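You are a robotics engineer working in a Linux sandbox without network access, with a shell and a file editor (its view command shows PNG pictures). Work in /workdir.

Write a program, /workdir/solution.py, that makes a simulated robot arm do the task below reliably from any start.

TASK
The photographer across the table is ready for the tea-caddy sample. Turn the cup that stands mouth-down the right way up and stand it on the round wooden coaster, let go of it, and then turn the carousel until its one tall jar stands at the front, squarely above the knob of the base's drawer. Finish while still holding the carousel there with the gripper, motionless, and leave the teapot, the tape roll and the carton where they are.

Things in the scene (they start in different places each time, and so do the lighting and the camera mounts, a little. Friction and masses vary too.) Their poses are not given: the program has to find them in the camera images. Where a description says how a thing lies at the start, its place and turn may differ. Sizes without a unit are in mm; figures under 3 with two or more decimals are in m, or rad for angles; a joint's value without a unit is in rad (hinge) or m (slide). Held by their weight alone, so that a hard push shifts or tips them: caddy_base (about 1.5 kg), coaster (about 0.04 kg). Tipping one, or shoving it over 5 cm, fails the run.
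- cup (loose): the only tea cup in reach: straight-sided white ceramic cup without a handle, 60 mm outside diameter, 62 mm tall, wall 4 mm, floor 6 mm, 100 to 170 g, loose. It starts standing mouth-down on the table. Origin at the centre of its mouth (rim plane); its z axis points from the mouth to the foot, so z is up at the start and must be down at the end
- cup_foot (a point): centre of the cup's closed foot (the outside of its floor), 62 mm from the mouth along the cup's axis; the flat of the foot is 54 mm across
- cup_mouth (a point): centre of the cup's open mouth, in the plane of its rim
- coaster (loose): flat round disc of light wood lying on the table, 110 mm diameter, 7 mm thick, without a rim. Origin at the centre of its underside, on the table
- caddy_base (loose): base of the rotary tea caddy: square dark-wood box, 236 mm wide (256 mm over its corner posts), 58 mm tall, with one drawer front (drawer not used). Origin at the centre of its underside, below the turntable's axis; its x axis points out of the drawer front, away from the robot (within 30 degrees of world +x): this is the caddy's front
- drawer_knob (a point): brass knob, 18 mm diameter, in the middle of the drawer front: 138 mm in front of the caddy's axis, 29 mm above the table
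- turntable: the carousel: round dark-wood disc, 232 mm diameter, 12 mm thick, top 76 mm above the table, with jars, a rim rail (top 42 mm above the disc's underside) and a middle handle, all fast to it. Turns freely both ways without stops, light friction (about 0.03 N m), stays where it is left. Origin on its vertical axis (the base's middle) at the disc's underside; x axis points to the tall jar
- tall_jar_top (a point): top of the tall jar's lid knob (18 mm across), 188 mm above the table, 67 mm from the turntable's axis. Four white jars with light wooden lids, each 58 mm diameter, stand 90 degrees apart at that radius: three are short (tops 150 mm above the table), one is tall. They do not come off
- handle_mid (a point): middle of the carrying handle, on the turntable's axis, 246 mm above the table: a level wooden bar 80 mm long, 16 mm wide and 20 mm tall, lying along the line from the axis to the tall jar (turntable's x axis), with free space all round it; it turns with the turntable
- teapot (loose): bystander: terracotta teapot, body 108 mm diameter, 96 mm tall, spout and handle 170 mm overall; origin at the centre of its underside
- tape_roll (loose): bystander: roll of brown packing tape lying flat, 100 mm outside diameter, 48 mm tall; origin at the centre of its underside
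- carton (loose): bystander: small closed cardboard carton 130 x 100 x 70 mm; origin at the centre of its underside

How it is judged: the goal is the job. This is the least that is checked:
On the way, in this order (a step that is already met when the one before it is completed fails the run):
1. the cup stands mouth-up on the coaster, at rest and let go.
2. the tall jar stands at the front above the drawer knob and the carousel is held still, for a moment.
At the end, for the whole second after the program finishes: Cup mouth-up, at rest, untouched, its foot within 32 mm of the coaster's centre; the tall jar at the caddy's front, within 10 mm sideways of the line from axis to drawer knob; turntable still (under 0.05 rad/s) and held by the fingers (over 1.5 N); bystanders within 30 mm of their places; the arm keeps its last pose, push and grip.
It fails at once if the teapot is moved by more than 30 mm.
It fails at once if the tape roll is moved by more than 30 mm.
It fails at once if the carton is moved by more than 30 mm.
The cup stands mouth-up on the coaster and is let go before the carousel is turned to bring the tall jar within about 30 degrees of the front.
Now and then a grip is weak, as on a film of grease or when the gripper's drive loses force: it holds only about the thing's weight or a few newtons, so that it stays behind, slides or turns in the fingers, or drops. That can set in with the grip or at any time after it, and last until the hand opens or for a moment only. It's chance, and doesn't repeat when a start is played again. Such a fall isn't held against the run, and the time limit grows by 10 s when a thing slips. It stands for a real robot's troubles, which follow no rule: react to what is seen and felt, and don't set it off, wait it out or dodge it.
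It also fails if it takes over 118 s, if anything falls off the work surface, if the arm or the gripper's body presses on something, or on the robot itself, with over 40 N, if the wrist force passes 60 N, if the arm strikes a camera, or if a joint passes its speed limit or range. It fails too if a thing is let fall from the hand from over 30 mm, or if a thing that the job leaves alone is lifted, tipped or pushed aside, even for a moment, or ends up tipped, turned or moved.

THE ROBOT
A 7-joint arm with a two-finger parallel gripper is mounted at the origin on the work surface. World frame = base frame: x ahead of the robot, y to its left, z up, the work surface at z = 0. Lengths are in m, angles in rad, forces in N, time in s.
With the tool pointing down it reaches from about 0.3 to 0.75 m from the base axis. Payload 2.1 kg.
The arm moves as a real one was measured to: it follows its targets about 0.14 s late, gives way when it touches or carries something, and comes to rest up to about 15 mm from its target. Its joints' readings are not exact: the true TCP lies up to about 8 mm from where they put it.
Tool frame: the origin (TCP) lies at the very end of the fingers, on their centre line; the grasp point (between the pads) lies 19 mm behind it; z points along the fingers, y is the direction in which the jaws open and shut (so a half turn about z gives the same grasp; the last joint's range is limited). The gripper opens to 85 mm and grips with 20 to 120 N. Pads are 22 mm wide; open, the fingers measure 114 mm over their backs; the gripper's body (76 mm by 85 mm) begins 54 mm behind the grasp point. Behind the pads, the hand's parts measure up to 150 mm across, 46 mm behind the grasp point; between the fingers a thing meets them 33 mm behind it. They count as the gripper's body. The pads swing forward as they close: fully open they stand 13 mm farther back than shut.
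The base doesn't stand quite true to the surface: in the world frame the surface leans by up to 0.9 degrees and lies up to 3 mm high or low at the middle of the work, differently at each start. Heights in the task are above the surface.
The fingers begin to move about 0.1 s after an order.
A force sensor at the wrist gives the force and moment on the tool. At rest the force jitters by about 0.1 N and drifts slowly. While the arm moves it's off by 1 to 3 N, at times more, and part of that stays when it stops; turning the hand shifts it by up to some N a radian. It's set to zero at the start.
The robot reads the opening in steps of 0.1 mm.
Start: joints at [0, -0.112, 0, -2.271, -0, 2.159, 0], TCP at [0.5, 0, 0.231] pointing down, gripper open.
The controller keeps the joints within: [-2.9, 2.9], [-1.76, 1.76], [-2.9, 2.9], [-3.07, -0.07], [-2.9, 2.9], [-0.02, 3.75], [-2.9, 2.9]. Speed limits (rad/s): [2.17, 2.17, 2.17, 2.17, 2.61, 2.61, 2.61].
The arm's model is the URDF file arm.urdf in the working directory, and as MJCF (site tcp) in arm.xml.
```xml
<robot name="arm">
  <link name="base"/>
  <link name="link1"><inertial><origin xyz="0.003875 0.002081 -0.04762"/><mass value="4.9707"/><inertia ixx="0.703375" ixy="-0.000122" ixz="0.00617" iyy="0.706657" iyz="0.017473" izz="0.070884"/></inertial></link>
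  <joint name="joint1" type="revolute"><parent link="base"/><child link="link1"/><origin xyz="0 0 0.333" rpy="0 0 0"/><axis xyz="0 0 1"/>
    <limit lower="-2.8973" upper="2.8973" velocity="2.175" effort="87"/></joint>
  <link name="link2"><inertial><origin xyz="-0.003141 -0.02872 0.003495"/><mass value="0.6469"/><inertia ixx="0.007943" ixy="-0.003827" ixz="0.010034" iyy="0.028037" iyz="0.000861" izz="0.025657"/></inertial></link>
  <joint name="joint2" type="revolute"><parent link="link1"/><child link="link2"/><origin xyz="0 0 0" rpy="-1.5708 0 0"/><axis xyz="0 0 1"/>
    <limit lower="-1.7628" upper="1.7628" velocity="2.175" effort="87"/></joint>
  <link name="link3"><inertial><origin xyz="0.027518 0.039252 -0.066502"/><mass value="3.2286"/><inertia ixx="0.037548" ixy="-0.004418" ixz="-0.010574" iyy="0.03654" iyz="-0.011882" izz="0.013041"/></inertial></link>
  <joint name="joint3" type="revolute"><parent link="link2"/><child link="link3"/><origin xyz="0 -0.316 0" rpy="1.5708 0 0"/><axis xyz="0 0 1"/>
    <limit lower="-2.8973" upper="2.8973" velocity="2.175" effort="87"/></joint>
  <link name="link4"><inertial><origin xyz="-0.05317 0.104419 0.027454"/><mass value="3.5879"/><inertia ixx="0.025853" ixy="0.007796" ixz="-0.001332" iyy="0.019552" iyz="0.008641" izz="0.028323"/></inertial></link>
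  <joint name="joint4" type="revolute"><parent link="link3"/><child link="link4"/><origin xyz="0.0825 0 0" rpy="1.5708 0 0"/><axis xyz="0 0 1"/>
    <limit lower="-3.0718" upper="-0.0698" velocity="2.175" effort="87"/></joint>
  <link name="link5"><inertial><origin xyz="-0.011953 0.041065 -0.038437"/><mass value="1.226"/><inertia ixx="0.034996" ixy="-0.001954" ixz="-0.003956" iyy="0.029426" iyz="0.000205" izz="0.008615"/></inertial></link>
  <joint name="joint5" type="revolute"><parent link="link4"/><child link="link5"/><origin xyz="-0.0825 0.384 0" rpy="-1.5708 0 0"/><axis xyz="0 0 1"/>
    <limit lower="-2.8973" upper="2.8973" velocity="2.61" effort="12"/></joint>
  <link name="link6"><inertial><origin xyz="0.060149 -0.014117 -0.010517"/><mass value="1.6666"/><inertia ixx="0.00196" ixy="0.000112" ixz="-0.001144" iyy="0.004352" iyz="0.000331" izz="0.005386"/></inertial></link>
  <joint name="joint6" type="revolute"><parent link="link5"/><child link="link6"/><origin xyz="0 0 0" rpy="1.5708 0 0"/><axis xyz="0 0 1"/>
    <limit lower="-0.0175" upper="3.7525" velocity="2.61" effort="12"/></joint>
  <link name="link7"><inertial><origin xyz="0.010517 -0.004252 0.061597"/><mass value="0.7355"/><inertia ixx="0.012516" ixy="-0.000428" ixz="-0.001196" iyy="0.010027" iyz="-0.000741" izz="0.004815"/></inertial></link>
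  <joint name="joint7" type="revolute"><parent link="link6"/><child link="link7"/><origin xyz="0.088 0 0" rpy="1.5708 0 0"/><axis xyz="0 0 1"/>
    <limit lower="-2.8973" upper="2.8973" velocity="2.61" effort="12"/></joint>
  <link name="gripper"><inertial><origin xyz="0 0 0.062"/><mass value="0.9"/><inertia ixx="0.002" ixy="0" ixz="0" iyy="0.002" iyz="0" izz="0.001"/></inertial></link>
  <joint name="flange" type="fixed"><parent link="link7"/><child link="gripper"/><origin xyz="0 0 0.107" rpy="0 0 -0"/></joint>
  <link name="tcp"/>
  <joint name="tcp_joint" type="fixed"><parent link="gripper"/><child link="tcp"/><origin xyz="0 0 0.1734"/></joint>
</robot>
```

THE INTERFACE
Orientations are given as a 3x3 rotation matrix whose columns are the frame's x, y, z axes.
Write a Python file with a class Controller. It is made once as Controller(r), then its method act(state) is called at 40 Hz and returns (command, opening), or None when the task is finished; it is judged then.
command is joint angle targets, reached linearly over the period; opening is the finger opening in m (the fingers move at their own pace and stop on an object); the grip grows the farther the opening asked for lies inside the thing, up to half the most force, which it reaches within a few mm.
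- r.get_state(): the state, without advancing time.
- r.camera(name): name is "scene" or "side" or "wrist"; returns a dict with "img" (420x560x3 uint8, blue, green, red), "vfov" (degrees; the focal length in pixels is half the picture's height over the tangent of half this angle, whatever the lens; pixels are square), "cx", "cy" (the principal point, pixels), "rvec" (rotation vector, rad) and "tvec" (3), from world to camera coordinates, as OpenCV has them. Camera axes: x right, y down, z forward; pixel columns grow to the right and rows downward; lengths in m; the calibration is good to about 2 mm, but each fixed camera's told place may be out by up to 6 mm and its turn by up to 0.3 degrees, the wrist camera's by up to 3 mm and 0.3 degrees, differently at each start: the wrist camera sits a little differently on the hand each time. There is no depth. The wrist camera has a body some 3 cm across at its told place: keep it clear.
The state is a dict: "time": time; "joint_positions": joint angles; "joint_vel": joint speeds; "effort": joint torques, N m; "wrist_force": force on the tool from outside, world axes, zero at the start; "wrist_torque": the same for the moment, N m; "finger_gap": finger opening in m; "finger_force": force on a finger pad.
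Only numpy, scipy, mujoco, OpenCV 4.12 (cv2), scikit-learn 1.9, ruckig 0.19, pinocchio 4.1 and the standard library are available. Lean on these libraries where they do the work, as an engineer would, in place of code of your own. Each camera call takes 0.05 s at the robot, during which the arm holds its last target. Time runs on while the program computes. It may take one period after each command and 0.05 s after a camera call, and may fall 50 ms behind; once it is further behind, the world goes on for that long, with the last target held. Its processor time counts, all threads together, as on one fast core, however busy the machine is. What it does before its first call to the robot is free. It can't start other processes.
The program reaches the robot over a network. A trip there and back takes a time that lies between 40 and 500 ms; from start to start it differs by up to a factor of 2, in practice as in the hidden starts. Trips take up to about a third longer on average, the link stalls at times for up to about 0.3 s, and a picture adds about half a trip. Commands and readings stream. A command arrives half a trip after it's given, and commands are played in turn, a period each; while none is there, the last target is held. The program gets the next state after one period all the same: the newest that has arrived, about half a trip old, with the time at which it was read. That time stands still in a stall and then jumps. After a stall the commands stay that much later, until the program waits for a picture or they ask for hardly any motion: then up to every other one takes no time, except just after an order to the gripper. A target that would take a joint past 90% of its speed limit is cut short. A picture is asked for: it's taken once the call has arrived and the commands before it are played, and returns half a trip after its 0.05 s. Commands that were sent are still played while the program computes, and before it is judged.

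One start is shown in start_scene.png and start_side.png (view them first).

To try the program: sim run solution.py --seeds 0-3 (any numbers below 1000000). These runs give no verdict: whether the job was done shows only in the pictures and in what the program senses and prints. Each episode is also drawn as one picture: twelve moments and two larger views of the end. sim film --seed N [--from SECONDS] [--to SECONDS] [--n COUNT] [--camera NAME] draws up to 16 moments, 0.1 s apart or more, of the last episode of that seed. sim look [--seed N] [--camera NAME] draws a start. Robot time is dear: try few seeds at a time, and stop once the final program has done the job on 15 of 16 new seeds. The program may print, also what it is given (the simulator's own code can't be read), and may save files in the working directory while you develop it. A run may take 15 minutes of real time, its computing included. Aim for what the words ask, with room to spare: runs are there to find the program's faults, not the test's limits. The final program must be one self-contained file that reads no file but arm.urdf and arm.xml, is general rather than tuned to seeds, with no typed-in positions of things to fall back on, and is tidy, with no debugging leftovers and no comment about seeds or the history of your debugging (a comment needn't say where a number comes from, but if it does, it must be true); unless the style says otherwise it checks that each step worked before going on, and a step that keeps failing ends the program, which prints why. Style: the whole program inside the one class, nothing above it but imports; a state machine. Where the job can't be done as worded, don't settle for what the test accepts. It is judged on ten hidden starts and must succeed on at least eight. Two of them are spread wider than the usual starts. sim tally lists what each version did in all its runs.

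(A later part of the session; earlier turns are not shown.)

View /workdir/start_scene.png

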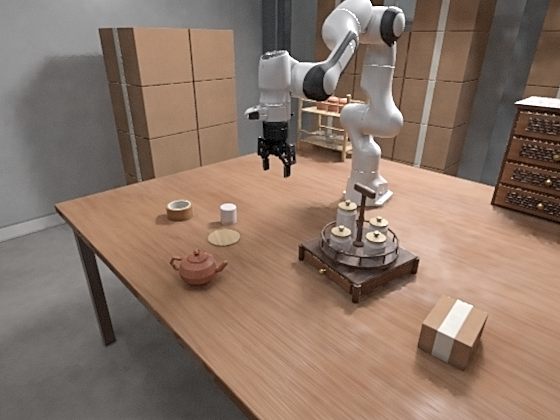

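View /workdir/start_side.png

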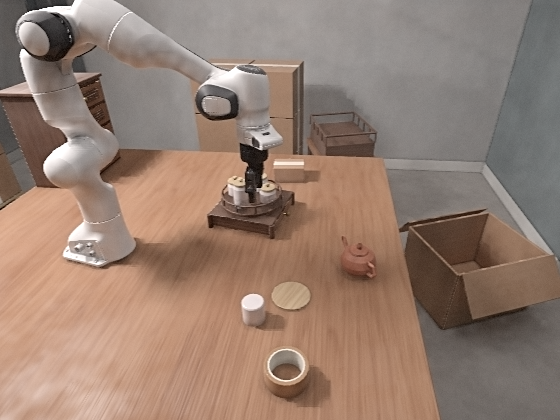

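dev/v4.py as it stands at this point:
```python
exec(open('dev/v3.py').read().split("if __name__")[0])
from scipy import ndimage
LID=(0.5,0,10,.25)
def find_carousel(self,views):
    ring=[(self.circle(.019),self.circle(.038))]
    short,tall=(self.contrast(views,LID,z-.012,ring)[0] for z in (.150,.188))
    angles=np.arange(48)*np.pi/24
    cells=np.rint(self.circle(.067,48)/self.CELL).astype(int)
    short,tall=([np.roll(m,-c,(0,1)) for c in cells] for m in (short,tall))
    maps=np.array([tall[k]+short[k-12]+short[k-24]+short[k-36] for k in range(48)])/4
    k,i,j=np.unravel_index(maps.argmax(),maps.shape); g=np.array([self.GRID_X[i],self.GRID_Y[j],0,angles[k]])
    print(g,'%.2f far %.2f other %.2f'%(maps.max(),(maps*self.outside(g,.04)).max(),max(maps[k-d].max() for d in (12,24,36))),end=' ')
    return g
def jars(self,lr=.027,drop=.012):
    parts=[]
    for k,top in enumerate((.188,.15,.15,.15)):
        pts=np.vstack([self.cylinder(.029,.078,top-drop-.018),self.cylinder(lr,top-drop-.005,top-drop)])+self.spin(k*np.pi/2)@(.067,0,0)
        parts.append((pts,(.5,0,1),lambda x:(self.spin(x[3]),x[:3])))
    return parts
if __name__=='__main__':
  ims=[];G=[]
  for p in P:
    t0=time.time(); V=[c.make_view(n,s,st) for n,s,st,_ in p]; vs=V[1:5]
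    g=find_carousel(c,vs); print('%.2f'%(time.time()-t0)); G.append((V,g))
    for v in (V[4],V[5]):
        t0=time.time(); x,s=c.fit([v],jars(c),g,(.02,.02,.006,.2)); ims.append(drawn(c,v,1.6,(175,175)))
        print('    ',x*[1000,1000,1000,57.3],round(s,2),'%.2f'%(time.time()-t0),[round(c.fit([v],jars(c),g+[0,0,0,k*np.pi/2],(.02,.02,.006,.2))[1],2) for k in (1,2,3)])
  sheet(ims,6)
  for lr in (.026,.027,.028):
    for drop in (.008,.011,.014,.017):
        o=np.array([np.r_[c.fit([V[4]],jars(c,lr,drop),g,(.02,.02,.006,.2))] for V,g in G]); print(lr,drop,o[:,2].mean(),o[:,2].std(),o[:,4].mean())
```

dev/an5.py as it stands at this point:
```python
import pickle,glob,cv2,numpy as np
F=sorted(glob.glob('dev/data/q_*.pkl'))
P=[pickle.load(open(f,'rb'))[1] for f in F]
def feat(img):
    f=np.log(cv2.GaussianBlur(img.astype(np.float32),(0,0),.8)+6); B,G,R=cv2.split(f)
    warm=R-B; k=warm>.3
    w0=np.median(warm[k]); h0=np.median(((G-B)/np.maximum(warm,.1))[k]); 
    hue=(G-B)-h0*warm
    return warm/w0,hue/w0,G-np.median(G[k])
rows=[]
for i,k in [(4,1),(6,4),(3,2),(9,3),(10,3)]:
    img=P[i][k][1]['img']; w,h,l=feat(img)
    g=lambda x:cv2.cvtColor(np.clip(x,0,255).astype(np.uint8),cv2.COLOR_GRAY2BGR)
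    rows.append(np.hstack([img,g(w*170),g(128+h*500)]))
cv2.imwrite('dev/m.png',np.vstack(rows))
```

```bash
cd /workdir; cat > solution.py <<'E'
import itertools
from types import SimpleNamespace

import cv2
import mujoco
import numpy as np
from ruckig import InputParameter, Ruckig, Trajectory
from scipy.interpolate import CubicSpline, RegularGridInterpolator
from scipy.optimize import least_squares


class Controller:
    """Stands the cup mouth-up on the coaster, then turns the tall jar to the front.

    The hand cannot point upwards near the table, so the cup is righted in two quarter
    turns about the jaw axis, lying on its side in between. The carousel is turned by its
    handle. Each state is a generator that yields once per period and returns the next state.

    A hand pose is (x, y, z, yaw, tilt): the place of the hub, a point between the pads, the
    turn about the vertical, and the lean about the jaw axis (positive lowers the camera).
    """

    DT = 0.025
    MAX_TRIES = 4

    # Arm
    Q_LOW = np.array([-2.9, -1.76, -2.9, -3.07, -2.9, -0.02, -2.9])
    Q_HIGH = np.array([2.9, 1.76, 2.9, -0.07, 2.9, 3.75, 2.9])
    Q_REST = np.array([0, 0.2, 0, -2.1, 0, 2.3, 0])
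    Q_WEIGHT = np.array([0.25, 0.25, 1.0, 0.25, 0.25, 0.5, 0])
    Q_SPEED = np.array([1.1, 1.1, 1.1, 1.1, 1.5, 1.5, 1.6])
    Q_STEP = 0.85 * DT * np.array([2.17] * 4 + [2.61] * 3)
    # Springs, dampers and friction of the arm's servo, matched to its logged torques
    K_JOINT = np.diag([40.0, 30, 50, 25, 35, 25, 10])
    D_JOINT = np.diag([4.0, 6, 5, 5, 3, 2, 1])
    K_FLANGE = np.diag([400.0] * 3 + [15.0] * 3)
    D_FLANGE = np.diag([37.0] * 3 + [2.0] * 3)
    FRICTION = np.array([0.9, 1.25, 0.5, 0.85, 0.78, 0.34, 0.37])
    BIAS = np.array([0, -1.05, 0, 0.55, 0, 0, 0])
    BUMP_FORCE = 22.0
    TOUCH_FORCE = 3.0

    # Hand
    HUB = 0.014  # behind the TCP
    OPEN = 0.085
    LEAN_HIGH, LEAN_LOW = np.radians([-50, 40])
    STANDOFF = 0.075
    # Spheres (x, y, z, radius) round the open hand, camera and last link, from the hub
    HAND = np.array([(0, side * y, z, radius) for side in (-1, 1) for y, z, radius in
                     ((0.05, -0.008, 0.014), (0.05, -0.03, 0.017), (0.052, -0.055, 0.024), (0.048, -0.085, 0.027))]
                    + [(0, 0, -0.1, 0.047), (0, 0, -0.15, 0.05), (0, 0, -0.2, 0.055), (0, 0, -0.266, 0.065),
                       (0.04, 0.04, -0.19, 0.045), (-0.08, -0.021, -0.129, 0.028)])

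    # Things
    CUP_RADIUS, CUP_HALF = 0.030, 0.031
    COASTER_RADIUS, COASTER_TOP = 0.055, 0.007
    JAR_ORBIT = 0.067
    LID_TOPS = (0.175, 0.137, 0.137, 0.137)
    HANDLE_HEIGHT = 0.246
    BYSTANDERS = {"teapot": (0.095, 0.1), "tape": (0.057, 0.05), "carton": (0.105, 0.072)}  # radius, height

    # Vision. A colour weighs (brightness, greyness, yellowness, 1), all taken against the table's.
    CELL = 0.005
    GRID_X = np.arange(0.15, 0.96, CELL)
    GRID_Y = np.arange(-0.7, 0.7, CELL)
    WHITE = (0, 3, 0, -0.9)
    YELLOW = (0, 0, 16, 0.2)
    RED = (0, 0, -7, 0)
    DARK = (-1, 0, -6, 2.5)
    LID = (0.5, 0, 10, 0.25)
    # A clue is (colour, height, radius that has the colour, radius that has not)
    CLUES = {
        "teapot": [(RED, 0.045, 0.035, 0.08)],
        "carton": [(YELLOW, 0.07, 0.045, 0.11), (YELLOW, 0.035, 0.045, 0.11), (WHITE, 0.07, 0.005, 0.045)],
        "tape": [(WHITE, 0.044, 0.037, 0.06), (YELLOW, 0.04, 0.046, 0.07)],
        "coaster": [(YELLOW, 0.007, 0.045, 0.067), (YELLOW, 0.007, 0.035, 0.067)],
        "cup": [(WHITE, 0.04, 0.015, 0.052), (WHITE, 0.055, 0.005, 0.052)],
    }
    FOOTPRINT = {"teapot": 0.05, "carton": 0.05, "tape": 0.045, "coaster": 0.045, "cup": 0.025}

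    class Bump(Exception):
        """The hand met something, or cannot follow a path."""

    def __init__(self, r):
        self.robot = r
        self.model = mujoco.MjModel.from_xml_path("arm.xml")
        self.data = mujoco.MjData(self.model)
        self.ease = self.tabulate_ease()
        self.state = r.get_state()
        self.q = np.array(self.state["joint_positions"])
        self.pose = np.r_[self.fk(self.q)[0], 0, 0]
        self.target, self.command = self.q.copy(), self.q.copy()
        self.torque = np.zeros(7)
        self.opening = self.OPEN
        self.trips = []
        self.obstacles = []
        self.cup = self.coaster = self.caddy = self.transfer = self.stroke = None
        self.failures = {}
        self.enter("survey")

    # ------------------------------------------------------------------ state machine

    def act(self, state):
        self.state = state
        while self.phase not in ("done", "failed"):
            try:
                next(self.steps)
            except StopIteration as end:
                self.enter(end.value)
            except self.Bump as bump:
                self.enter(self.retry(str(bump), "back_off"))
            else:
                self.command = self.command + np.clip(self.target - self.command, -self.Q_STEP, self.Q_STEP)
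                return self.command, self.opening
        return None

    def enter(self, phase):
        self.phase = phase
        if phase not in ("done", "failed"):
            self.steps = getattr(self, phase)()

    def retry(self, reason, phase):
        """Counts a failure of the present state and names the state to go on with."""
        count = self.failures[self.phase] = self.failures.get(self.phase, 0) + 1
        giving_up = count >= self.MAX_TRIES
        print(f"{self.state['time']:.1f} s, {self.phase}: {reason}" + ("; giving up" if giving_up else ""))
        return "failed" if giving_up else phase

    def survey(self):
        """Finds everything on the table, from two high wrist views and the fixed cameras."""
        yield from self.rise(0.34)
        views = []
        for side in (1, -1):
            yield from self.travel((0.5, 0.15 * side, 0.5, 0, 0))
            views.append((yield from self.look()))
        views += [self.picture("scene"), self.picture("side")]
        self.caddy = self.find_caddy(views)
        things = self.find_things(views) if self.caddy else None
        if things is None:
            return self.retry("cannot make out the things on the table", "survey")
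        self.coaster = self.fit_coaster(views[1], things["coaster"])
        self.cup = SimpleNamespace(centre=np.r_[things["cup"], self.CUP_HALF], mouth=np.array([0, 0, -1.0]))
        axis, front = self.caddy.axis[:2], self.caddy.front
        self.obstacles = [(things[name], 0, 0, *size) for name, size in self.BYSTANDERS.items()]
        self.obstacles += [(axis, front, 0.12, 0.01, 0.06), (axis + self.spin(front)[:2, 0] * 0.138, 0, 0, 0.01, 0.04),
                           (axis, 0, 0, 0.118, 0.11), (axis, 0, 0, 0.098, 0.19), (axis, 0, 0, 0.042, 0.258),
                           (np.zeros(2), 0, 0, 0.11, 0.4)]
        return "approach_cup"

    def approach_cup(self):
        """Plans the cup's next transfer and checks, from just before the grasp, that it lies as thought."""
        self.transfer = self.plan_transfer()
        if self.transfer is None:
            return self.retry("no clear way to take the cup", "find_cup")
        yield from self.travel(self.backed_off(self.transfer.grasp))
        seen = self.see_cup((yield from self.look()))
        if seen is None:
            return self.retry("the cup is not where it was", "find_cup")
        expected, self.cup = self.cup, seen
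        if seen.mouth @ expected.mouth < np.cos(0.2) or np.linalg.norm(seen.centre - expected.centre) > 0.025:
            return "check_cup" if self.cup_is_served() else self.retry("the cup lies otherwise than thought", "approach_cup")
        return "grasp_cup"

    def grasp_cup(self):
        grasp = np.r_[self.hold_point(), self.transfer.grasp[3:]]
        if abs(self.cup.mouth[2]) < 0.5:
            grasp[3] += self.wrap(2 * (self.heading(self.cup.mouth) - grasp[3])) / 2
        yield from self.line(self.backed_off(grasp, 0.05), grasp, speed=0.1)
        yield from self.settle(correct=True)
        if not (yield from self.grip(2 * self.CUP_RADIUS)):
            yield from self.let_go()
            return self.retry("no firm grip on the cup", "approach_cup")
        hub, hand = self.fk(self.state["joint_positions"])
        self.transfer.offset = hand.T @ (self.cup.centre - hub) * (1, 0, 1)
        self.transfer.mouth = hand.T @ self.cup.mouth
        return "carry_cup"

    def carry_cup(self):
        yield from self.line(self.pose + (0, 0, 0.045, 0, 0), speed=0.1, until=self.cup_is_lost)
        yield from self.look()
        if not self.cup_is_lost():
            yield from self.travel(self.set_down_pose() + (0, 0, 0.02, 0, 0), laden=True)
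            yield from self.look()
        if self.cup_is_lost():
            return self.retry("the cup slipped from the fingers", "find_cup")
        return "set_down_cup"

    def set_down_cup(self):
        """Lowers the cup until the wrist feels it stand, and only then lets go."""
        unloaded = np.mean((yield from self.sample("wrist_force", 4)), 0)[2]

        def touching():
            return self.state["wrist_force"][2] - unloaded > self.TOUCH_FORCE

        yield from self.line(self.set_down_pose() - (0, 0, 0.025, 0, 0), speed=0.016,
                             until=lambda: touching() or self.cup_is_lost())
        if self.cup_is_lost():
            return self.retry("the cup slipped from the fingers", "find_cup")
        if not touching():
            return self.retry("felt nothing under the cup", "carry_cup")
        self.relax()
        yield from self.settle()
        hub, hand = self.fk(self.state["joint_positions"])
        mouth = hand @ self.transfer.mouth
        mouth *= (0, 0, 1) if abs(mouth[2]) > 0.7 else (1, 1, 0)
        self.cup = SimpleNamespace(centre=hub + hand @ self.transfer.offset, mouth=mouth / np.linalg.norm(mouth))
        yield from self.let_go()
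        return "check_cup" if self.cup_is_served() else "approach_cup"

    def check_cup(self):
        """Looks into the cup from above: it must stand mouth-up in the middle of the coaster."""
        yield from self.travel(np.r_[self.cup.centre[:2], 0.17, self.pose[3], 0])
        view = yield from self.look()
        seen = self.see_cup(view)
        if seen is None:
            return self.retry("the cup is not where it was set down", "find_cup")
        self.cup, self.coaster = seen, self.fit_coaster(view, self.coaster[:2])
        if not self.cup_is_served():
            return self.retry("the cup does not stand mouth-up on the coaster", "approach_cup")
        return "sight_carousel"

    def find_cup(self):
        yield from self.wait(0.1)
        print("find_cup")
        return "failed"

    def back_off(self):
        self.relax()
        yield from self.settle()
        return "failed"

    def sight_carousel(self):
        """Measures the carousel from above at two turns of the hand, which cancels the camera's offset."""
        caddy = self.caddy
        yaw, self.stroke = self.plan_stroke()
        aside = -np.pi / 2 * np.sign(yaw - self.heading(caddy.axis))
        fits, hands = [], []
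        for look_yaw in (yaw + aside, yaw):
            yield from self.travel(np.r_[caddy.axis[:2], self.HANDLE_HEIGHT + 0.1, look_yaw, 0])
            view = yield from self.look()
            fits.append(self.fit_caddy([view], caddy))
            hands.append(np.c_[np.eye(2), view.hand[:2, :2]])
        if not all(fits):
            return self.retry("cannot make out the carousel", "find_carousel")
        solution = np.linalg.solve(np.vstack(hands), np.r_[fits[0].axis[:2], fits[1].axis[:2]])
        caddy.axis = np.r_[solution[:2], np.mean([fit.axis[2] for fit in fits])]
        caddy.jar, caddy.front = np.mean([(fit.jar, fit.front) for fit in fits], 0)
        return "grasp_handle"

    def grasp_handle(self):
        yaw = self.pose[3] + self.wrap(2 * (self.caddy.jar - self.pose[3])) / 2
        grasp = np.r_[self.caddy.axis + (0, 0, self.HANDLE_HEIGHT), yaw, 0]
        self.opening = 0.06
        yield from self.line(self.backed_off(grasp, 0.05), grasp, speed=0.12)
        yield from self.settle(correct=True)
        if not (yield from self.grip(0.016)):
            yield from self.let_go()
            return self.retry("no firm grip on the handle", "sight_carousel")
        self.relax()
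        return "turn_carousel"

    def turn_carousel(self):
        remaining = self.wrap(self.caddy.front - self.caddy.jar - self.stroke)
        partial = abs(remaining) > 0.5
        turn = self.stroke + (0 if partial else remaining)
        yield from self.line(self.pose + (0, 0, 0, turn, 0), speed=0.1)
        self.caddy.jar += turn
        self.stroke = 0
        if partial:
            yield from self.settle()
            yield from self.let_go()
            return "sight_carousel"
        return "check_front"

    def check_front(self):
        """Confirms, by camera and by feel, that the tall jar is held still above the knob."""
        fit = self.fit_caddy([(yield from self.look())], self.caddy)
        if fit is None:
            yield from self.let_go()
            return self.retry("the carousel did not follow the hand", "find_carousel")
        self.caddy.jar, self.caddy.front = fit.jar, fit.front
        error = self.wrap(fit.front - fit.jar)
        if abs(error) > np.radians(2.5):
            return self.retry(f"the tall jar is {np.degrees(error):.1f} degrees off", "turn_carousel")
        if min((yield from self.sample("finger_force", 30))) < 10:
            yield from self.let_go()
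            return self.retry("the grip on the handle is weak", "sight_carousel")
        print(f"{self.state['time']:.1f} s: done, the tall jar is {np.degrees(error):.1f} degrees from the front")
        return "done"

    # ------------------------------------------------------------------ planning

    def cup_is_lost(self):
        return self.state["finger_gap"] < 0.046

    def cup_is_served(self):
        return self.cup.mouth[2] > 0.9 and np.linalg.norm((self.cup.centre - self.coaster)[:2]) < 0.018

    def hold_point(self):
        """Where the hub goes: near the cup's centre of mass, which lies towards its foot."""
        return self.cup.centre - 0.004 * self.cup.mouth

    def set_down_pose(self):
        goal = self.transfer.goal
        return np.r_[goal[:3] - self.hand_rotation(*goal[3:]) @ self.transfer.offset, goal[3:]]

    def backed_off(self, poses, distance=STANDOFF):
        poses = np.array(poses, float)
        poses[..., :3] -= distance * self.hand_rotation(poses[..., 3], poses[..., 4])[..., 2]
        return poses

    def plan_transfer(self):
        """Chooses the grasp and the set-down, looking ahead as far as the coaster. Costs are about seconds."""
        high, low, mouth = self.LEAN_HIGH, self.LEAN_LOW, self.cup.mouth
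        yaws = np.radians(np.arange(-225, 226, 15))
        # An option is (grasp yaws, grasp tilt, set-down tilt, tilt of the grasp after it, if any)
        if mouth[2] < -0.5:
            options = [(yaws, high, low, high), (yaws, low, high, low)]
        elif mouth[2] > 0.5:
            options = [(yaws, tilt, tilt, None) for tilt in (0, high, low)]
        else:
            along, against = (self.heading(way * mouth) + 2 * np.pi * np.arange(-1, 2) for way in (1, -1))
            options = [(along, high, low, None), (against, low, high, None)]
            options += [(way, tilt, tilt, then) for way, then in ((along, high), (against, low)) for tilt in (0, high, low)]

        def poses(points, yaws, tilt):
            return np.array([(*point, yaw, tilt) for point in points for yaw in yaws])

        def steps(start, end):
            apart = start[:, None] - end
            return 4 * np.linalg.norm(apart[..., :2], axis=2) + 0.8 * np.abs(apart[..., 3])

        served = self.coaster + (0, 0, self.COASTER_TOP + self.CUP_HALF)
        rest_costs, best = {}, None
        for grasp_yaws, tilt, set_tilt, next_tilt in options:
            if next_tilt is None:
                goals = poses([served], yaws, set_tilt)
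                onward = self.pose_cost(goals)
            elif best is not None and set_tilt == tilt and best.cost < 15:
                continue
            else:
                sites, site_costs = self.resting_sites()
                for lean in {high, low, set_tilt} - set(rest_costs):
                    rest_costs[lean] = self.pose_cost(poses(sites, yaws, lean))
                goals, last = poses(sites, yaws, set_tilt), poses([served], yaws, high + low - next_tilt)
                onward = (15 + np.repeat(site_costs, len(yaws)) + rest_costs[set_tilt] + rest_costs[next_tilt]
                          + (steps(goals, last) + self.pose_cost(last)).min(1))
            grasps = poses([self.hold_point()], grasp_yaws, tilt)
            total = (steps(self.pose[None], grasps)[0] + self.pose_cost(grasps))[:, None] + steps(grasps, goals) + onward
            i, j = np.unravel_index(total.argmin(), total.shape)
            if total[i, j] < (best.cost if best else np.inf):
                best = SimpleNamespace(cost=total[i, j], grasp=grasps[i], goal=goals[j])
        return best

    def resting_sites(self):
        """Places near the cup and the coaster where the cup can lie, and the cost of their being cramped."""
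        middle = (self.cup.centre + self.coaster) / 2
        span = np.arange(-0.2, 0.21, 0.04)
        sites = self.box(middle[0] + span, middle[1] + span, [self.coaster[2] + self.CUP_RADIUS])
        room = self.distance(sites, self.obstacles) - 0.043
        keep = (room > 0.02) & (np.linalg.norm((sites - self.coaster)[:, :2], axis=1) > 0.115)
        return sites[keep], 3 * np.clip(1 - room[keep] / 0.1, 0, 1)

    def plan_stroke(self):
        """The hand's yaw on the handle and the turn to make; half the turn if the last joint runs out."""
        turn = self.wrap(self.caddy.front - self.caddy.jar)
        ahead = self.heading(self.caddy.axis)
        for stroke in (turn, turn - 2 * np.pi * np.sign(turn), turn / 2):
            yaw = min(self.caddy.jar + np.pi * np.arange(-5, 6), key=lambda yaw: abs(yaw + stroke / 2 - ahead))
            if abs(yaw + stroke / 2 - ahead) + abs(stroke / 2) < 2.65:
                break
        return yaw, stroke

    def pose_cost(self, poses):
        """What it costs to work at each pose, for want of room or of reach."""
        room = np.minimum(self.clearance(poses, self.obstacles), self.clearance(self.backed_off(poses), self.obstacles))
        ease = self.ease(np.c_[np.linalg.norm(poses[:, :2], axis=1), np.abs(poses[:, 3] - self.heading(poses)), poses[:, 4]])
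        cost = 20 * np.clip(1 - room / 0.05, 0, 1) ** 2 + 10 * (1 - ease)
        return np.where((room > 0.006) & (ease > 0.35), cost, np.inf)

    def tabulate_ease(self):
        """How far the arm is from joint limits and singularities (0 to 1), by radius, yaw and tilt."""
        radii, yaws, tilts = np.arange(0.25, 0.86, 0.05), np.radians(np.arange(0, 166, 15)), np.radians(np.arange(-60, 51, 10))
        table = np.zeros((len(radii), len(yaws), len(tilts)))
        for (i, radius), (j, yaw) in itertools.product(enumerate(radii), enumerate(yaws)):
            upright, _ = self.ik(np.array([radius, 0, 0.05, yaw, 0]), np.r_[self.Q_REST[:6], -yaw])
            for outwards in (range(6, -1, -1), range(6, len(tilts))):
                q, ease = upright, 1.0
                for k in outwards:
                    q, reached = self.ik(np.array([radius, 0, 0.05, yaw, tilts[k]]), q)
                    margin = np.minimum(q - self.Q_LOW, self.Q_HIGH - q).min()
                    strength = np.linalg.svd(self.jacobian(self.fk(q)[0]), compute_uv=False)[-1]
                    table[i, j, k] = ease = max(0, min(ease * reached, margin / 0.3, (strength - 0.06) / 0.1))
        return RegularGridInterpolator((radii, yaws, tilts), table, bounds_error=False, fill_value=0)

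    def distance(self, points, obstacles):
        """Distance to the nearest obstacle, each an upright rounded prism (centre, yaw, half side, radius, height)."""
        nearest = np.full(points.shape[:-1], np.inf)
        for centre, yaw, half, radius, height in obstacles:
            local = np.maximum(np.abs((points[..., :2] - centre) @ self.spin(yaw)[:2, :2]) - half, 0)
            side, top = np.hypot(local[..., 0], local[..., 1]) - radius, points[..., 2] - height
            nearest = np.minimum(nearest, np.where((side > 0) & (top > 0), np.hypot(side, top), np.maximum(side, top)))
        return nearest

    def clearance(self, poses, obstacles, laden=False):
        """Room round the hand, the wrist and a held cup at each pose."""
        spheres = np.vstack([self.HAND, (0, 0, 0, 0.044 if laden else 0)])
        hand = self.hand_rotation(poses[:, 3], poses[:, 4])
        centres = poses[:, None, :3] + spheres[:, :3] @ hand.transpose(0, 2, 1)
        tool, ahead = hand[..., 2], self.heading(poses)
        crown = poses[:, :3] - 0.266 * tool
        to_elbow = np.c_[0.2 * np.cos(ahead), 0.2 * np.sin(ahead), np.full(len(poses), 0.58)] - crown
        to_elbow -= (to_elbow * tool).sum(1, keepdims=True) * tool
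        wrist = crown + 0.088 * to_elbow / np.linalg.norm(to_elbow, axis=1, keepdims=True)
        return np.minimum((self.distance(centres, obstacles) - spheres[:, 3]).min(1), self.distance(wrist, obstacles) - 0.09)

    def route(self, goal, laden):
        """The lowest clear path to a pose. The hand makes big turns while upright, clear of the wrist's singularity."""
        start, along = self.pose, np.linspace(0, 1, 41)

        def ramp(begin, end):
            share = np.clip((along - begin) / (end - begin), 0, 1)
            return share * share * (3 - 2 * share)

        obstacles = list(self.obstacles)
        if self.cup is not None and not laden:
            obstacles.append((self.cup.centre[:2], 0, 0, 0.044, 0.07))
        wanted = min(0.03, self.clearance(np.array([start, goal]), obstacles, laden).min() - 0.003)
        for height in np.arange(0.08, 0.45, 0.03):
            path = start + along[:, None] * (goal - start)
            climb, descend = (0.3 * (height - pose[2] > 0.01) for pose in (start, goal))
            if abs(goal[3] - start[3]) > 0.4 and (start[4] or goal[4]):
                path[:, 3] = start[3] + ramp(0.15, 0.85) * (goal[3] - start[3])
                path[:, 4] = start[4] * (1 - ramp(0, 0.5)) + goal[4] * ramp(0.5, 1)
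            if climb or descend:
                path[:, :2] = start[:2] + ramp(climb / 3, 1 - descend / 3)[:, None] * (goal - start)[:2]
                first, last = max(start[2], height), max(goal[2], height)
                path[:, 2] = (start[2] + (first - start[2]) * ramp(0, 0.3) + (last - first) * along
                              + (goal[2] - last) * ramp(0.7, 1))
            if self.clearance(path, obstacles, laden).min() >= wanted:
                return path
        raise self.Bump("no clear path")

    # ------------------------------------------------------------------ motion

    def fk(self, q):
        self.data.qpos[:] = q
        mujoco.mj_kinematics(self.model, self.data)
        hand = self.data.site_xmat[0].reshape(3, 3).copy()
        return self.data.site_xpos[0] - self.HUB * hand[:, 2], hand

    def jacobian(self, point):
        """Jacobian of a point on the hand, at the joints last given to fk."""
        jac = np.zeros((6, 7))
        mujoco.mj_comPos(self.model, self.data)
        mujoco.mj_jac(self.model, self.data, jac[:3], jac[3:], point, self.model.site_bodyid[0])
        return jac

    def ik(self, pose, q):
        """Joints near q for a pose, drawn to a restful posture and off the limits, and whether they reach it."""
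        goal = self.hand_rotation(pose[3], pose[4])
        for _ in range(40):
            hub, hand = self.fk(q)
            jac = self.jacobian(hub)
            error = np.r_[pose[:3] - hub, cv2.Rodrigues(goal @ hand.T)[0].ravel()]
            excess = np.clip(q, self.Q_LOW + 0.25, self.Q_HIGH - 0.25) - q
            step = np.linalg.solve(1e5 * jac.T @ jac + np.diag(self.Q_WEIGHT + 30 * (excess != 0)),
                                   1e5 * jac.T @ error + self.Q_WEIGHT * (self.Q_REST - q) + 30 * excess)
            size = np.abs(step).max()
            q = q + step * 0.4 / max(size, 0.4)
            if size < 1e-3:
                break
        return q, np.linalg.norm(error) < 0.004 and np.all((q > self.Q_LOW + 0.04) & (q < self.Q_HIGH - 0.04))

    def servo(self, q, speed=np.zeros(7), acceleration=np.zeros(7)):
        """Sets the joint targets so far ahead of q that the servo's springs cover friction, damping and inertia."""
        moved, self.q = q - self.q, q
        self.torque += (self.BIAS + self.FRICTION * np.sign(moved) - self.torque) * np.minimum(np.abs(moved) / 7e-4, 0.35)
        self.data.qpos[:] = q
        mujoco.mj_forward(self.model, self.data)
        jac, inertial = self.jacobian(self.data.xpos[-1]), np.zeros(7)
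        mujoco.mj_mulM(self.model, self.data, inertial, acceleration)
        self.stiffness = self.K_JOINT + jac.T @ self.K_FLANGE @ jac
        torque = self.torque + (self.D_JOINT + jac.T @ self.D_FLANGE @ jac) @ speed + inertial
        self.target = np.clip(q + np.linalg.solve(self.stiffness, torque), self.Q_LOW + 0.03, self.Q_HIGH - 0.03)

    def follow(self, path, speed, until=None):
        """Runs along a path of poses, from rest to rest, or until a condition is met."""
        joints = [self.q]
        for pose in path[1:]:
            q, reached = self.ik(pose, joints[-1])
            if not reached or np.abs(q - joints[-1]).max() > 0.7:
                raise self.Bump("the path leaves the arm's reach")
            joints.append(q)
        spans = np.maximum((np.abs(np.diff(joints, axis=0)) / self.Q_SPEED).max(1),
                           np.linalg.norm(np.diff(path[:, :3], axis=0), axis=1) / speed)
        clock = np.r_[0, np.cumsum(np.maximum(spans, 0.6 * spans.mean() + 1e-4))]
        joint_curve, pose_curve = CubicSpline(clock, joints), CubicSpline(clock, path)
        request, profile = InputParameter(1), Trajectory(1)
        request.target_position = [clock[-1]]
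        request.max_velocity, request.max_acceleration, request.max_jerk = [1.0], [2.5], [12.0]
        Ruckig(1).calculate(request, profile)
        for time in np.arange(self.DT, profile.duration + self.DT, self.DT):
            (s,), (v,), (a,) = profile.at_time(min(time, profile.duration))
            self.pose = pose_curve(s)
            self.servo(joint_curve(s), joint_curve(s, 1) * v, joint_curve(s, 2) * v * v + joint_curve(s, 1) * a)
            yield
            if np.linalg.norm(self.state["wrist_force"]) > self.BUMP_FORCE:
                raise self.Bump("the hand met something")
            if until and until():
                self.servo(self.q)
                return
        self.pose = path[-1].copy()

    def line(self, *goals, speed, until=None):
        """Moves in straight lines through the goals."""
        path = [self.pose]
        for goal in goals:
            change = np.abs(goal - path[-1])
            count = int(max(np.linalg.norm(change[:3]) / 0.02, change[3:].max() / 0.15)) + 2
            path += list(np.linspace(path[-1], goal, count + 1)[1:])
        yield from self.follow(np.array(path), speed, until)

    def rise(self, height):
        if self.pose[2] < height:
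            yield from self.line(np.r_[self.pose[:2], height, self.pose[3:]], speed=0.3)

    def travel(self, goal, laden=False):
        path = self.route(np.array(goal, float), laden)
        yield from self.follow(path, 0.22 if laden else 0.4, self.cup_is_lost if laden else None)

    def wait(self, seconds):
        for _ in range(round(seconds / self.DT)):
            yield

    def sample(self, key, count):
        readings = []
        for _ in range(count):
            yield
            readings.append(self.state[key])
        return readings

    def lag(self):
        """Time from giving a command to seeing its effect, judged by how long pictures take."""
        return 0.1 + 1.3 * (np.median(self.trips) if self.trips else 0.2)

    def settle(self, correct=False):
        """Waits until the arm has played its commands and rests; may then push out what friction left over."""
        for attempt in range(3):
            earliest, calm = self.state["time"] + self.lag(), 0
            while calm < 3 and self.state["time"] < earliest + 1.5:
                before = self.state["time"]
                yield
                if self.state["time"] > max(before, earliest):
                    calm = calm + 1 if np.abs(self.state["joint_vel"]).max() < 0.025 else 0
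            joints = self.state["joint_positions"]
            if not correct or attempt == 2 or np.linalg.norm(self.fk(joints)[0] - self.pose[:3]) < 0.0015:
                return
            self.torque += np.clip(self.stiffness @ (self.q - joints), -self.FRICTION, self.FRICTION)
            self.servo(self.q)

    def relax(self):
        """Takes the place where the arm stands as its target, so that it stops pushing."""
        self.q, self.torque = np.array(self.state["joint_positions"]), self.BIAS.copy()
        self.pose = np.r_[self.fk(self.q)[0], self.pose[3:]]
        self.servo(self.q)

    def grip(self, width):
        """Closes on a thing and tells whether it is firmly held and as wide as it should be."""
        while self.opening > max(width - 0.02, 0):
            self.opening = max(self.opening - self.DT * (0.04 if self.opening < width + 0.012 else 0.12), 0)
            yield
        deadline = self.state["time"] + self.lag() + 1.0
        while self.state["time"] < deadline:
            forces = yield from self.sample("finger_force", 6)
            if min(forces) > 20 and abs(self.state["finger_gap"] - width) < 0.004:
                return True
        return False

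    def let_go(self):
        """Opens gently, waits to see the fingers open, and draws the hand back."""
        self.opening = min(self.state["finger_gap"] + 0.003, self.OPEN)
        yield from self.wait(0.4)
        self.opening = self.OPEN
        deadline = self.state["time"] + 3
        while self.state["finger_gap"] < self.OPEN - 0.008:
            if self.state["time"] > deadline:
                raise self.Bump("the fingers do not open")
            yield
        yield from self.line(self.backed_off(self.pose), speed=0.15)

    # ------------------------------------------------------------------ vision

    def look(self):
        yield from self.wait(0.2)
        return self.picture("wrist")

    def picture(self, name):
        before = self.robot.get_state()["time"]
        shot = self.robot.camera(name)
        self.state = self.robot.get_state()
        self.trips.append(max(self.state["time"] - before - 0.05, 0.06) / 1.5)
        return self.make_view(name, shot, self.state)

    def make_view(self, name, shot, state):
        """A picture as brightness, greyness and yellowness; the last two hardly change with shadow."""
        image = shot["img"]
        focal = image.shape[0] / 2 / np.tan(np.radians(shot["vfov"]) / 2)
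        lens = np.array([[focal, 0, shot["cx"]], [0, focal, shot["cy"]], [0, 0, 1]])
        rotation = cv2.Rodrigues(np.asarray(shot["rvec"], float))[0]
        blue, green, red = cv2.split(cv2.log(cv2.GaussianBlur(image.astype(np.float32), (0, 0), 0.7) + 6))
        warmth, yellowness = red - blue, green - blue
        table = np.zeros(warmth.shape, bool)
        table[::4, ::4] = warmth[::4, ::4] > min(0.25, np.median(warmth[::4, ::4]))
        level, warm, hue = (float(np.median(v)) for v in (green[table], warmth[table], yellowness[table] / warmth[table]))
        channels = np.dstack([green - level, 1 - warmth / warm, (yellowness - hue * warmth) / warm])
        view = SimpleNamespace(matrix=lens @ np.c_[rotation, shot["tvec"]], eye=-rotation.T @ shot["tvec"],
                               focal=focal, channels=channels)
        if name == "wrist":
            view.hub, view.hand = self.fk(state["joint_positions"])
            channels[self.finger_mask(view, state["finger_gap"] / 2)] = np.nan
        return view

    def finger_mask(self, view, half_gap):
        tip = self.HUB - 7.3 * half_gap**2
        finger = self.box((-0.014, 0.014), (half_gap, half_gap + 0.018), (tip - 0.04, tip))
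        corners = ((half_gap - 0.001, tip - 0.039), (half_gap + 0.03, tip - 0.039), (0.075, -0.09), (0, -0.09))
        linkage = np.array([(x, y, z) for x in (-0.02, 0.02) for y, z in corners])
        palm = self.box((-0.038, 0.038), (-0.043, 0.043), (-0.1, -0.085))
        mask = np.zeros(view.channels.shape[:2], np.uint8)
        for part in (finger, linkage, finger * (1, -1, 1), linkage * (1, -1, 1), palm):
            pixels = self.project(view, view.hub + part @ view.hand.T)
            cv2.fillConvexPoly(mask, cv2.convexHull(np.rint(pixels).astype(np.int32)), 1)
        return cv2.dilate(mask, np.ones((13, 13), np.uint8)) > 0

    def contrast(self, views, colour, height, outlines, window=None):
        """For each outline (inner and outer points), a map over the table of how well a colour fills it at a height."""
        xs, ys = window or (self.GRID_X, self.GRID_Y)
        pad, layers = 36, []
        for view in views:
            shade = np.maximum(view.channels @ np.float32(colour[:3]) + np.float32(colour[3]), 0)
            top, ground = (cv2.warpPerspective(
                shade, view.matrix @ [[0, self.CELL, xs[0] - pad * self.CELL], [self.CELL, 0, ys[0] - pad * self.CELL],
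                                      [0, 0, z], [0, 0, 1]],
                (len(ys) + 2 * pad, len(xs) + 2 * pad), flags=cv2.INTER_LINEAR | cv2.WARP_INVERSE_MAP, borderValue=np.nan)
                for z in (height, 0))
            layers.append((top, np.fmin(top, ground) if height < 0.1 else top))
        maps = []
        for inner, outer in outlines:
            cells = np.rint(pad + np.c_[inner, outer] / self.CELL).astype(int)
            steps = np.array([top[i:i + len(xs), j:j + len(ys)] - around[k:k + len(xs), m:m + len(ys)]
                              for top, around in layers for i, j, k, m in cells])
            seen = np.isfinite(steps)
            mean = np.clip(steps, -1, 1).sum(0, where=seen) / np.maximum(seen.sum(0, dtype=np.float32), 0.6 * len(steps))
            maps.append(np.maximum(cv2.GaussianBlur(mean, (0, 0), 0.8), 1e-3))
        return np.array(maps)

    def outside(self, centre, radius):
        return np.hypot(self.GRID_X[:, None] - centre[0], self.GRID_Y - centre[1]) > radius

    def spots(self, views, name, free):
        """The three likeliest places of a thing, each as (score, xy)."""
        maps = [self.contrast(views, colour, z, [(self.circle(inner), self.circle(outer))])[0]
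                for colour, z, inner, outer in self.CLUES[name]]
        score, found = np.prod(maps, 0) ** (1 / len(maps)) * free, []
        for _ in range(3):
            i, j = np.unravel_index(score.argmax(), score.shape)
            found.append((score[i, j], np.array([self.GRID_X[i], self.GRID_Y[j]])))
            score = score * self.outside(found[-1][1], 0.07)
        return found

    def open_table(self):
        return self.outside(self.caddy.axis, 0.14) & self.outside((0, 0), 0.22) & ~self.outside((0, 0), 0.93)

    def find_things(self, views):
        """Gives each loose thing a place of its own, so that together they fit the pictures best."""
        names, free = list(self.CLUES), self.open_table()
        layouts = [dict(zip(names, picks)) for picks in itertools.product(*(self.spots(views, name, free) for name in names))]
        for layout in sorted(layouts, key=lambda layout: -np.prod([score for score, _ in layout.values()])):
            if all(np.linalg.norm(layout[a][1] - layout[b][1]) > self.FOOTPRINT[a] + self.FOOTPRINT[b]
                   for a, b in itertools.combinations(names, 2)):
                clear = min(layout[name][0] for name in ("cup", "coaster")) > 0.3
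                return {name: place for name, (_, place) in layout.items()} if clear else None
        return None

    def find_caddy(self, views):
        """Finds the carousel by its four lids, one of them higher, then the square base under it."""
        ring = [(self.circle(0.019), self.circle(0.038))]
        cells = np.rint(self.circle(self.JAR_ORBIT, 48) / self.CELL).astype(int)
        tall, short = ([np.roll(lids, -cell, (0, 1)) for cell in cells]
                       for lids in (self.contrast(views, self.LID, z, ring)[0] for z in self.LID_TOPS[:2]))
        maps = np.array([tall[k] + short[k - 12] + short[k - 24] + short[k - 36] for k in range(48)])
        k, i, j = np.unravel_index(maps.argmax(), maps.shape)
        axis = np.array([self.GRID_X[i], self.GRID_Y[j], 0])

        normals = np.repeat(self.circle(1, 4), 4, 0)
        sideways = normals[:, ::-1] * np.tile([-0.1, -0.07, 0.07, 0.1], 4)[:, None]
        yaws = np.radians(np.arange(-45, 45, 3))
        squares = [[(sideways + d * normals) @ self.spin(yaw)[:2, :2].T for d in (0.108, 0.132)] for yaw in yaws]
        front = yaws[self.contrast(views, self.DARK, 0.058, squares, (axis[:1], axis[1:2])).argmax()]
        if abs(front) > np.radians(35):
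            knob = [(self.circle(0.002), self.circle(0.02))]
            front = max((front, front - np.sign(front) * np.pi / 2), key=lambda yaw: self.contrast(
                views, (0, 0, 6, 1), 0.029, knob, tuple((axis + 0.138 * self.spin(yaw)[:, 0])[:2, None])).max())
        nearest = min(views, key=lambda view: np.linalg.norm(view.eye - axis))
        return self.fit_caddy([nearest], SimpleNamespace(axis=axis, jar=k * np.pi / 24, front=front))

    def fit_caddy(self, views, guess):
        jars = [(np.vstack([self.cylinder(0.029, 0.078, top - 0.018), self.cylinder(0.0275, top - 0.005, top)])
                 + self.spin(k * np.pi / 2)[:, 0] * self.JAR_ORBIT, (0.5, 0, 1)) for k, top in enumerate(self.LID_TOPS)]
        x, support = self.fit(views, jars, lambda x: (self.spin(x[3]), x[:3]), np.r_[guess.axis, guess.jar], (0.02, 0.02, 0.006, 0.2))
        base = [(self.box((-0.118, 0.118), (-0.118, 0.118), (0.03, 0.058)), (-0.5, 0, -2))]
        front, _ = self.fit(views, base, lambda y: (self.spin(y[3]), y[:3]), np.r_[x[:3], guess.front], (0.001, 0.001, 0.001, 0.1))
        return SimpleNamespace(axis=x[:3], jar=x[3], front=front[3]) if support > 0.55 else None

    def fit_coaster(self, view, place):
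        disc = [(self.cylinder(self.COASTER_RADIUS, self.COASTER_TOP - 0.001, self.COASTER_TOP), (0.4, 0.2, 3))]
        return self.fit([view], disc, lambda x: (np.eye(3), x), np.r_[place, 0], (0.02, 0.02, 0.003))[0]

    def fit_cup(self, view, centre, axis):
        """Fits the cup's outline, standing or lying as the axis says."""
        lying = abs(axis[2]) < 0.5
        body = [(np.vstack([self.cylinder(self.CUP_RADIUS, -0.029, 0.029), self.cylinder(0.028, -0.031, 0.031)]), (0.1, 0.7, 0))]

        def place(x):
            return self.spin(x[3])[:, [1, 2, 0]] if lying else np.eye(3), x[:3]

        x, support = self.fit([view], body, place, np.r_[centre, self.heading(axis)], (0.03, 0.03, 0.004, 0.5), (0.016, 0.008, 0.003))
        return SimpleNamespace(centre=x[:3], mouth=place(x)[0][:, 2], support=support)

    def see_cup(self, view):
        cup = self.fit_cup(view, self.cup.centre, self.cup.mouth)
        if cup.mouth @ self.cup.mouth < 0:
            cup.mouth = -cup.mouth
        return cup if cup.support > 0.5 else None

    def fit(self, views, parts, place, guess, spread, spans=(0.012, 0.006, 0.003)):
        """Pulls the outlines of convex parts (points, colour) onto the edges in the pictures.

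        place(x) gives the parts' rotation and origin; spread is how far x may stray from the guess.
        Returns x and the share of the outline that found an edge.
        """
        x = guess = np.array(guess, float)
        for span in spans:
            edges = [(view, *map(np.concatenate, zip(*(self.trace(view, *part, *place(x), span) for part in parts))))
                     for view in views]
            weight = np.concatenate([edge[4] for edge in edges])

            def misfit(x):
                rotation, origin = place(x)
                return np.concatenate([((self.project(view, origin + points @ rotation.T) - found) * normals).sum(1)
                                       for view, points, normals, found, _ in edges])

            x = least_squares(lambda x: np.r_[misfit(x) * np.nan_to_num(weight), (x - guess) / spread], x, loss="cauchy",
                              f_scale=span / 0.004, x_scale=spread, max_nfev=12, ftol=1e-3).x
        agreement = np.nansum(weight * np.exp(-0.5 * (misfit(x) / 1.5) ** 2))
        return x, agreement / max(np.isfinite(weight).sum(), 0.5 * len(weight))

    def trace(self, view, points, colour, rotation, origin, span, count=48):
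        """Points on a convex part's outline, their normals, the edges found across them, and the edges' strength."""
        pixels = self.project(view, origin + points @ rotation.T)
        start = cv2.convexHull(pixels.astype(np.float32), returnPoints=False)[:, 0]
        end = np.roll(start, -1)
        sides = pixels[end] - pixels[start]
        lengths = np.linalg.norm(sides, axis=1)
        along = (np.arange(count) + 0.5) / count * lengths.sum()
        k = np.searchsorted(np.cumsum(lengths), along)
        share = (1 - (np.cumsum(lengths)[k] - along) / lengths[k])[:, None]
        normals = sides[k, ::-1] * (1, -1) / lengths[k, None]
        outline = pixels[start[k]] + share * sides[k]

        reach = int(max(span * view.focal / np.linalg.norm(origin - view.eye), 2)) + 2
        offsets = np.arange(-reach, reach + 1.0)
        probes = (outline[:, None] + offsets[:, None] * normals[:, None]).astype(np.float32)
        profile = cv2.remap(view.channels, probes, None, cv2.INTER_LINEAR, borderValue=(np.nan,) * 3) @ np.float32(colour)
        drop = profile[:, :-2] - profile[:, 2:]
        hidden = np.isnan(drop[:, reach - 2:reach + 1]).any(1)
        drop = np.nan_to_num(drop)
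        best = (drop[:, 1:-1] * np.exp(-0.5 * (offsets[2:-2] / reach) ** 2)).argmax(1) + 1
        before, peak, after = (drop[np.arange(count), best + d] for d in (-1, 0, 1))
        shift = offsets[best + 1] + np.clip((after - before) / np.maximum(2 * (2 * peak - before - after), 1e-6), -0.5, 0.5)
        return (points[start[k]] + share * (points[end[k]] - points[start[k]]), normals,
                outline + shift[:, None] * normals, np.where(hidden, np.nan, np.clip(peak / 0.12, 0, 1)))

    # ------------------------------------------------------------------ geometry

    @staticmethod
    def wrap(angle):
        return (angle + np.pi) % (2 * np.pi) - np.pi

    @staticmethod
    def heading(vectors):
        return np.arctan2(vectors[..., 1], vectors[..., 0])

    @staticmethod
    def spin(yaw):
        c, s = np.cos(yaw), np.sin(yaw)
        return np.array([[c, -s, 0], [s, c, 0], [0, 0, 1]])

    @staticmethod
    def hand_rotation(yaw, tilt):
        c, s, ct, st = np.cos(yaw), np.sin(yaw), np.cos(tilt), np.sin(tilt)
        return np.array([[c * ct, s * ct, st], [s, -c, 0 * c], [c * st, s * st, -ct]]).T

    @staticmethod
    def project(view, points):
        image = points @ view.matrix[:, :3].T + view.matrix[:, 3]
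        return image[..., :2] / image[..., 2:]

    @staticmethod
    def box(*ranges):
        return np.array(list(itertools.product(*ranges)), float)

    @staticmethod
    def circle(radius, count=12):
        angles = np.arange(count) * 2 * np.pi / count
        return radius * np.c_[np.cos(angles), np.sin(angles)]

    @classmethod
    def cylinder(cls, radius, low, high):
        return np.vstack([np.c_[cls.circle(radius, 40), np.full(40, z)] for z in (low, high)])
E
cat > dev/wrap_tail.py <<'E'

import pickle, traceback, time as _time
np.set_printoptions(precision=4,suppress=True,linewidth=200)
_Base=Controller
class Controller(_Base):
    def __init__(s,r):
        s.log=[]; s.pics=[]; s.state={'time':0}
        super().__init__(r)
    def enter(s,ph):
        extra=''
        if ph=='grasp_cup' or ph=='sight_carousel' : extra=f'cup {s.cup} coaster {s.coaster}'
        if ph=='grasp_cup': extra+=f' {s.transfer}'
        if ph in('grasp_handle','done'): extra=f'{s.caddy} {s.stroke}'
        print('%.1f > %s'%(s.state['time'],ph),extra.replace('namespace','').replace('array','').replace('np.float64','')); super().enter(ph)
    def make_view(s,n,shot,st):
        import copy
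        s.pics.append((n,shot,st,dict(phase=s.phase,cup=copy.deepcopy(s.cup),coaster=s.coaster,caddy=copy.deepcopy(s.caddy),transfer=copy.deepcopy(s.transfer),pose=s.pose.copy())))
        return super().make_view(n,shot,st)
    def act(s,st):
        try: out=super().act(st)
        except Exception: traceback.print_exc(); print(traceback.format_exc()); out=None
        s.log.append((st,s.command.copy(),s.q.copy(),s.phase,s.opening,s.pose.copy()))
        if out is None or (st['time']>115 and not hasattr(s,'saved')):
            s.saved=1; n=int(abs([p for p in s.pics if p[0]=='scene'][0][1]['tvec'][0])*1e7)
            pickle.dump((s.log,s.pics),open('dev/data/r_%d.pkl'%n,'wb')); print('id',n)
        return out
E
cat > dev/lib.py <<'E'
import sys,pickle,glob,time,cv2,numpy as np
from types import SimpleNamespace as NS
sys.path.insert(0,'/workdir')
from solution import Controller
np.set_printoptions(precision=3,suppress=True,linewidth=200)
class R:
    def get_state(s): return {'joint_positions':np.array([0,-0.112,0,-2.271,0,2.159,0]),'time':0}
def load(f): return pickle.load(open(f,'rb'))
def sheet(ims,n,f='dev/m.png'):
    ims=list(ims); ims+=[ims[0]*0]*(-len(ims)%n); cv2.imwrite(f,np.vstack([np.hstack(ims[i:i+n]) for i in range(0,len(ims),n)]))
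t0=time.time(); c=Controller(R()); 
E
cat > dev/t1.py <<'E'
exec(open('dev/lib.py').read()); print('init',time.time()-t0)
# kinematic dry run on recorded surveys
def drain(g):
    try:
        while True: next(g); yield
    except StopIteration as e: return e.value
for f in sorted(glob.glob('dev/data/q_*.pkl')):
    p=load(f)[1]; V=[c.make_view(n,s,st) for n,s,st,_ in p]
    it=iter([V[4],V[1],V[2],V[3]]); c.picture=lambda n:next(it)
    c.q=R().get_state()['joint_positions']; c.pose=np.r_[c.fk(c.q)[0],0,0]; c.obstacles=[]; c.cup=None; c.state={'time':0,'wrist_force':np.zeros(3),'finger_gap':.06}
    n=len(list(c.survey())); print(f,n*.025,c.caddy.axis,np.degrees([c.caddy.jar,c.caddy.front]),c.cup.centre,c.coaster,[o[0] for o in c.obstacles[:3]])
    t0=time.time(); tr=c.plan_transfer(); print('    ',round(tr.cost,1),tr.grasp,tr.goal,'%.2f'%(time.time()-t0))
E
python dev/t1.py
```

```text
init 2.522465944290161
dev/data/q_13.pkl 3.9250000000000003 [ 0.446  0.171 -0.005] [ 58.595 -27.197] [ 0.4   -0.2    0.031] [ 0.553 -0.138 -0.   ] [array([ 0.75 , -0.025]), array([ 0.715, -0.39 ]), array([0.54 , 0.545])]
     17.0 [ 0.4   -0.2    0.035  0.262 -0.873] [ 0.436 -0.209  0.03   1.047  0.698] 0.14
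dev/data/q_3499099.pkl 3.9250000000000003 [0.518 0.208 0.005] [ 95.897 -17.826] [ 0.64  -0.155  0.031] [ 0.507 -0.257  0.001] [array([ 0.83 , -0.085]), array([ 0.61 , -0.435]), array([0.565, 0.555])]
     18.3 [ 0.64  -0.155  0.035  1.047  0.698] [ 0.414 -0.326  0.031  1.047 -0.873] 0.12
dev/data/q_3665456.pkl 3.9250000000000003 [0.504 0.155 0.001] [173.057 -26.039] [ 0.39  -0.265  0.031] [ 0.613 -0.153  0.001] [array([ 0.76 , -0.035]), array([ 0.695, -0.425]), array([0.535, 0.6  ])]
     17.3 [ 0.39  -0.265  0.035  0.524 -0.873] [ 0.421 -0.249  0.031  0.785  0.698] 0.12
dev/data/q_3688440.pkl 3.9250000000000003 [0.503 0.245 0.002] [295.581  16.515] [ 0.37  -0.31   0.031] [ 0.597 -0.205  0.003] [array([ 0.8  , -0.025]), array([ 0.685, -0.425]), array([0.515, 0.515])]
     17.5 [ 0.37  -0.31   0.035  0.524 -0.873] [ 0.404 -0.298  0.033  0.785  0.698] 0.16
dev/data/q_3830878.pkl 3.9250000000000003 [0.487 0.125 0.001] [253.934  16.024] [ 0.61  -0.09   0.031] [ 0.398 -0.313  0.002] [array([0.785, 0.015]), array([ 0.685, -0.37 ]), array([0.595, 0.58 ])]
     18.4 [ 0.61  -0.09   0.035 -2.094 -0.873] [ 0.504 -0.241  0.032 -2.094  0.698] 0.09
dev/data/q_3873899.pkl 3.9250000000000003 [0.469 0.315 0.003] [203.917 -38.231] [ 0.69  -0.15   0.031] [ 0.55  -0.111  0.006] [array([0.82, 0.04]), array([ 0.645, -0.45 ]), array([0.575, 0.525])]
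     20.0 [ 0.69  -0.15   0.035  1.047  0.698] [ 0.54  -0.25   0.036  1.309 -0.873] 0.14
dev/data/q_3874700.pkl 3.9250000000000003 [0.496 0.115 0.   ] [238.224  20.614] [ 0.585 -0.08   0.031] [ 0.522 -0.286  0.006] [array([ 0.82 , -0.025]), array([ 0.67, -0.45]), array([0.55, 0.54])]
     18.7 [ 0.585 -0.08   0.035  1.309  0.698] [ 0.394 -0.303  0.036  1.047 -0.873] 0.08
dev/data/q_3881658.pkl 3.9250000000000003 [0.436 0.315 0.003] [111.031 -15.636] [ 0.555 -0.3    0.031] [ 0.448 -0.219 -0.   ] [array([0.825, 0.005]), array([ 0.705, -0.375]), array([0.53, 0.53])]
     17.3 [ 0.555 -0.3    0.035  0.785  0.698] [ 0.421 -0.339  0.03   0.785 -0.873] 0.11
dev/data/q_3928918.pkl 3.9250000000000003 [0.556 0.268 0.004] [183.343 -23.171] [ 0.67  -0.075  0.031] [ 0.472 -0.285 -0.002] [array([ 0.81 , -0.005]), array([ 0.69, -0.43]), array([0.58 , 0.535])]
     19.0 [ 0.67  -0.075  0.035  0.785  0.698] [ 0.531 -0.18   0.028  1.309 -0.873] 0.14
dev/data/q_3987897.pkl 3.9250000000000003 [0.423 0.337 0.001] [121.307  28.013] [ 0.545 -0.19   0.031] [ 0.42  -0.322  0.008] [array([0.785, 0.   ]), array([ 0.64, -0.44]), array([0.595, 0.52 ])]
     16.8 [ 0.545 -0.19   0.035  0.785  0.698] [ 0.482 -0.216  0.038  1.047 -0.873] 0.14
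dev/data/q_3989861.pkl 3.9250000000000003 [0.524 0.145 0.   ] [ 47.859 -12.394] [ 0.34  -0.265  0.031] [ 0.575 -0.195  0.001] [array([0.795, 0.03 ]), array([ 0.67, -0.4 ]), array([0.56 , 0.485])]
     17.4 [ 0.34  -0.265  0.035  0.    -0.873] [ 0.377 -0.27   0.031  0.785  0.698] 0.15
```

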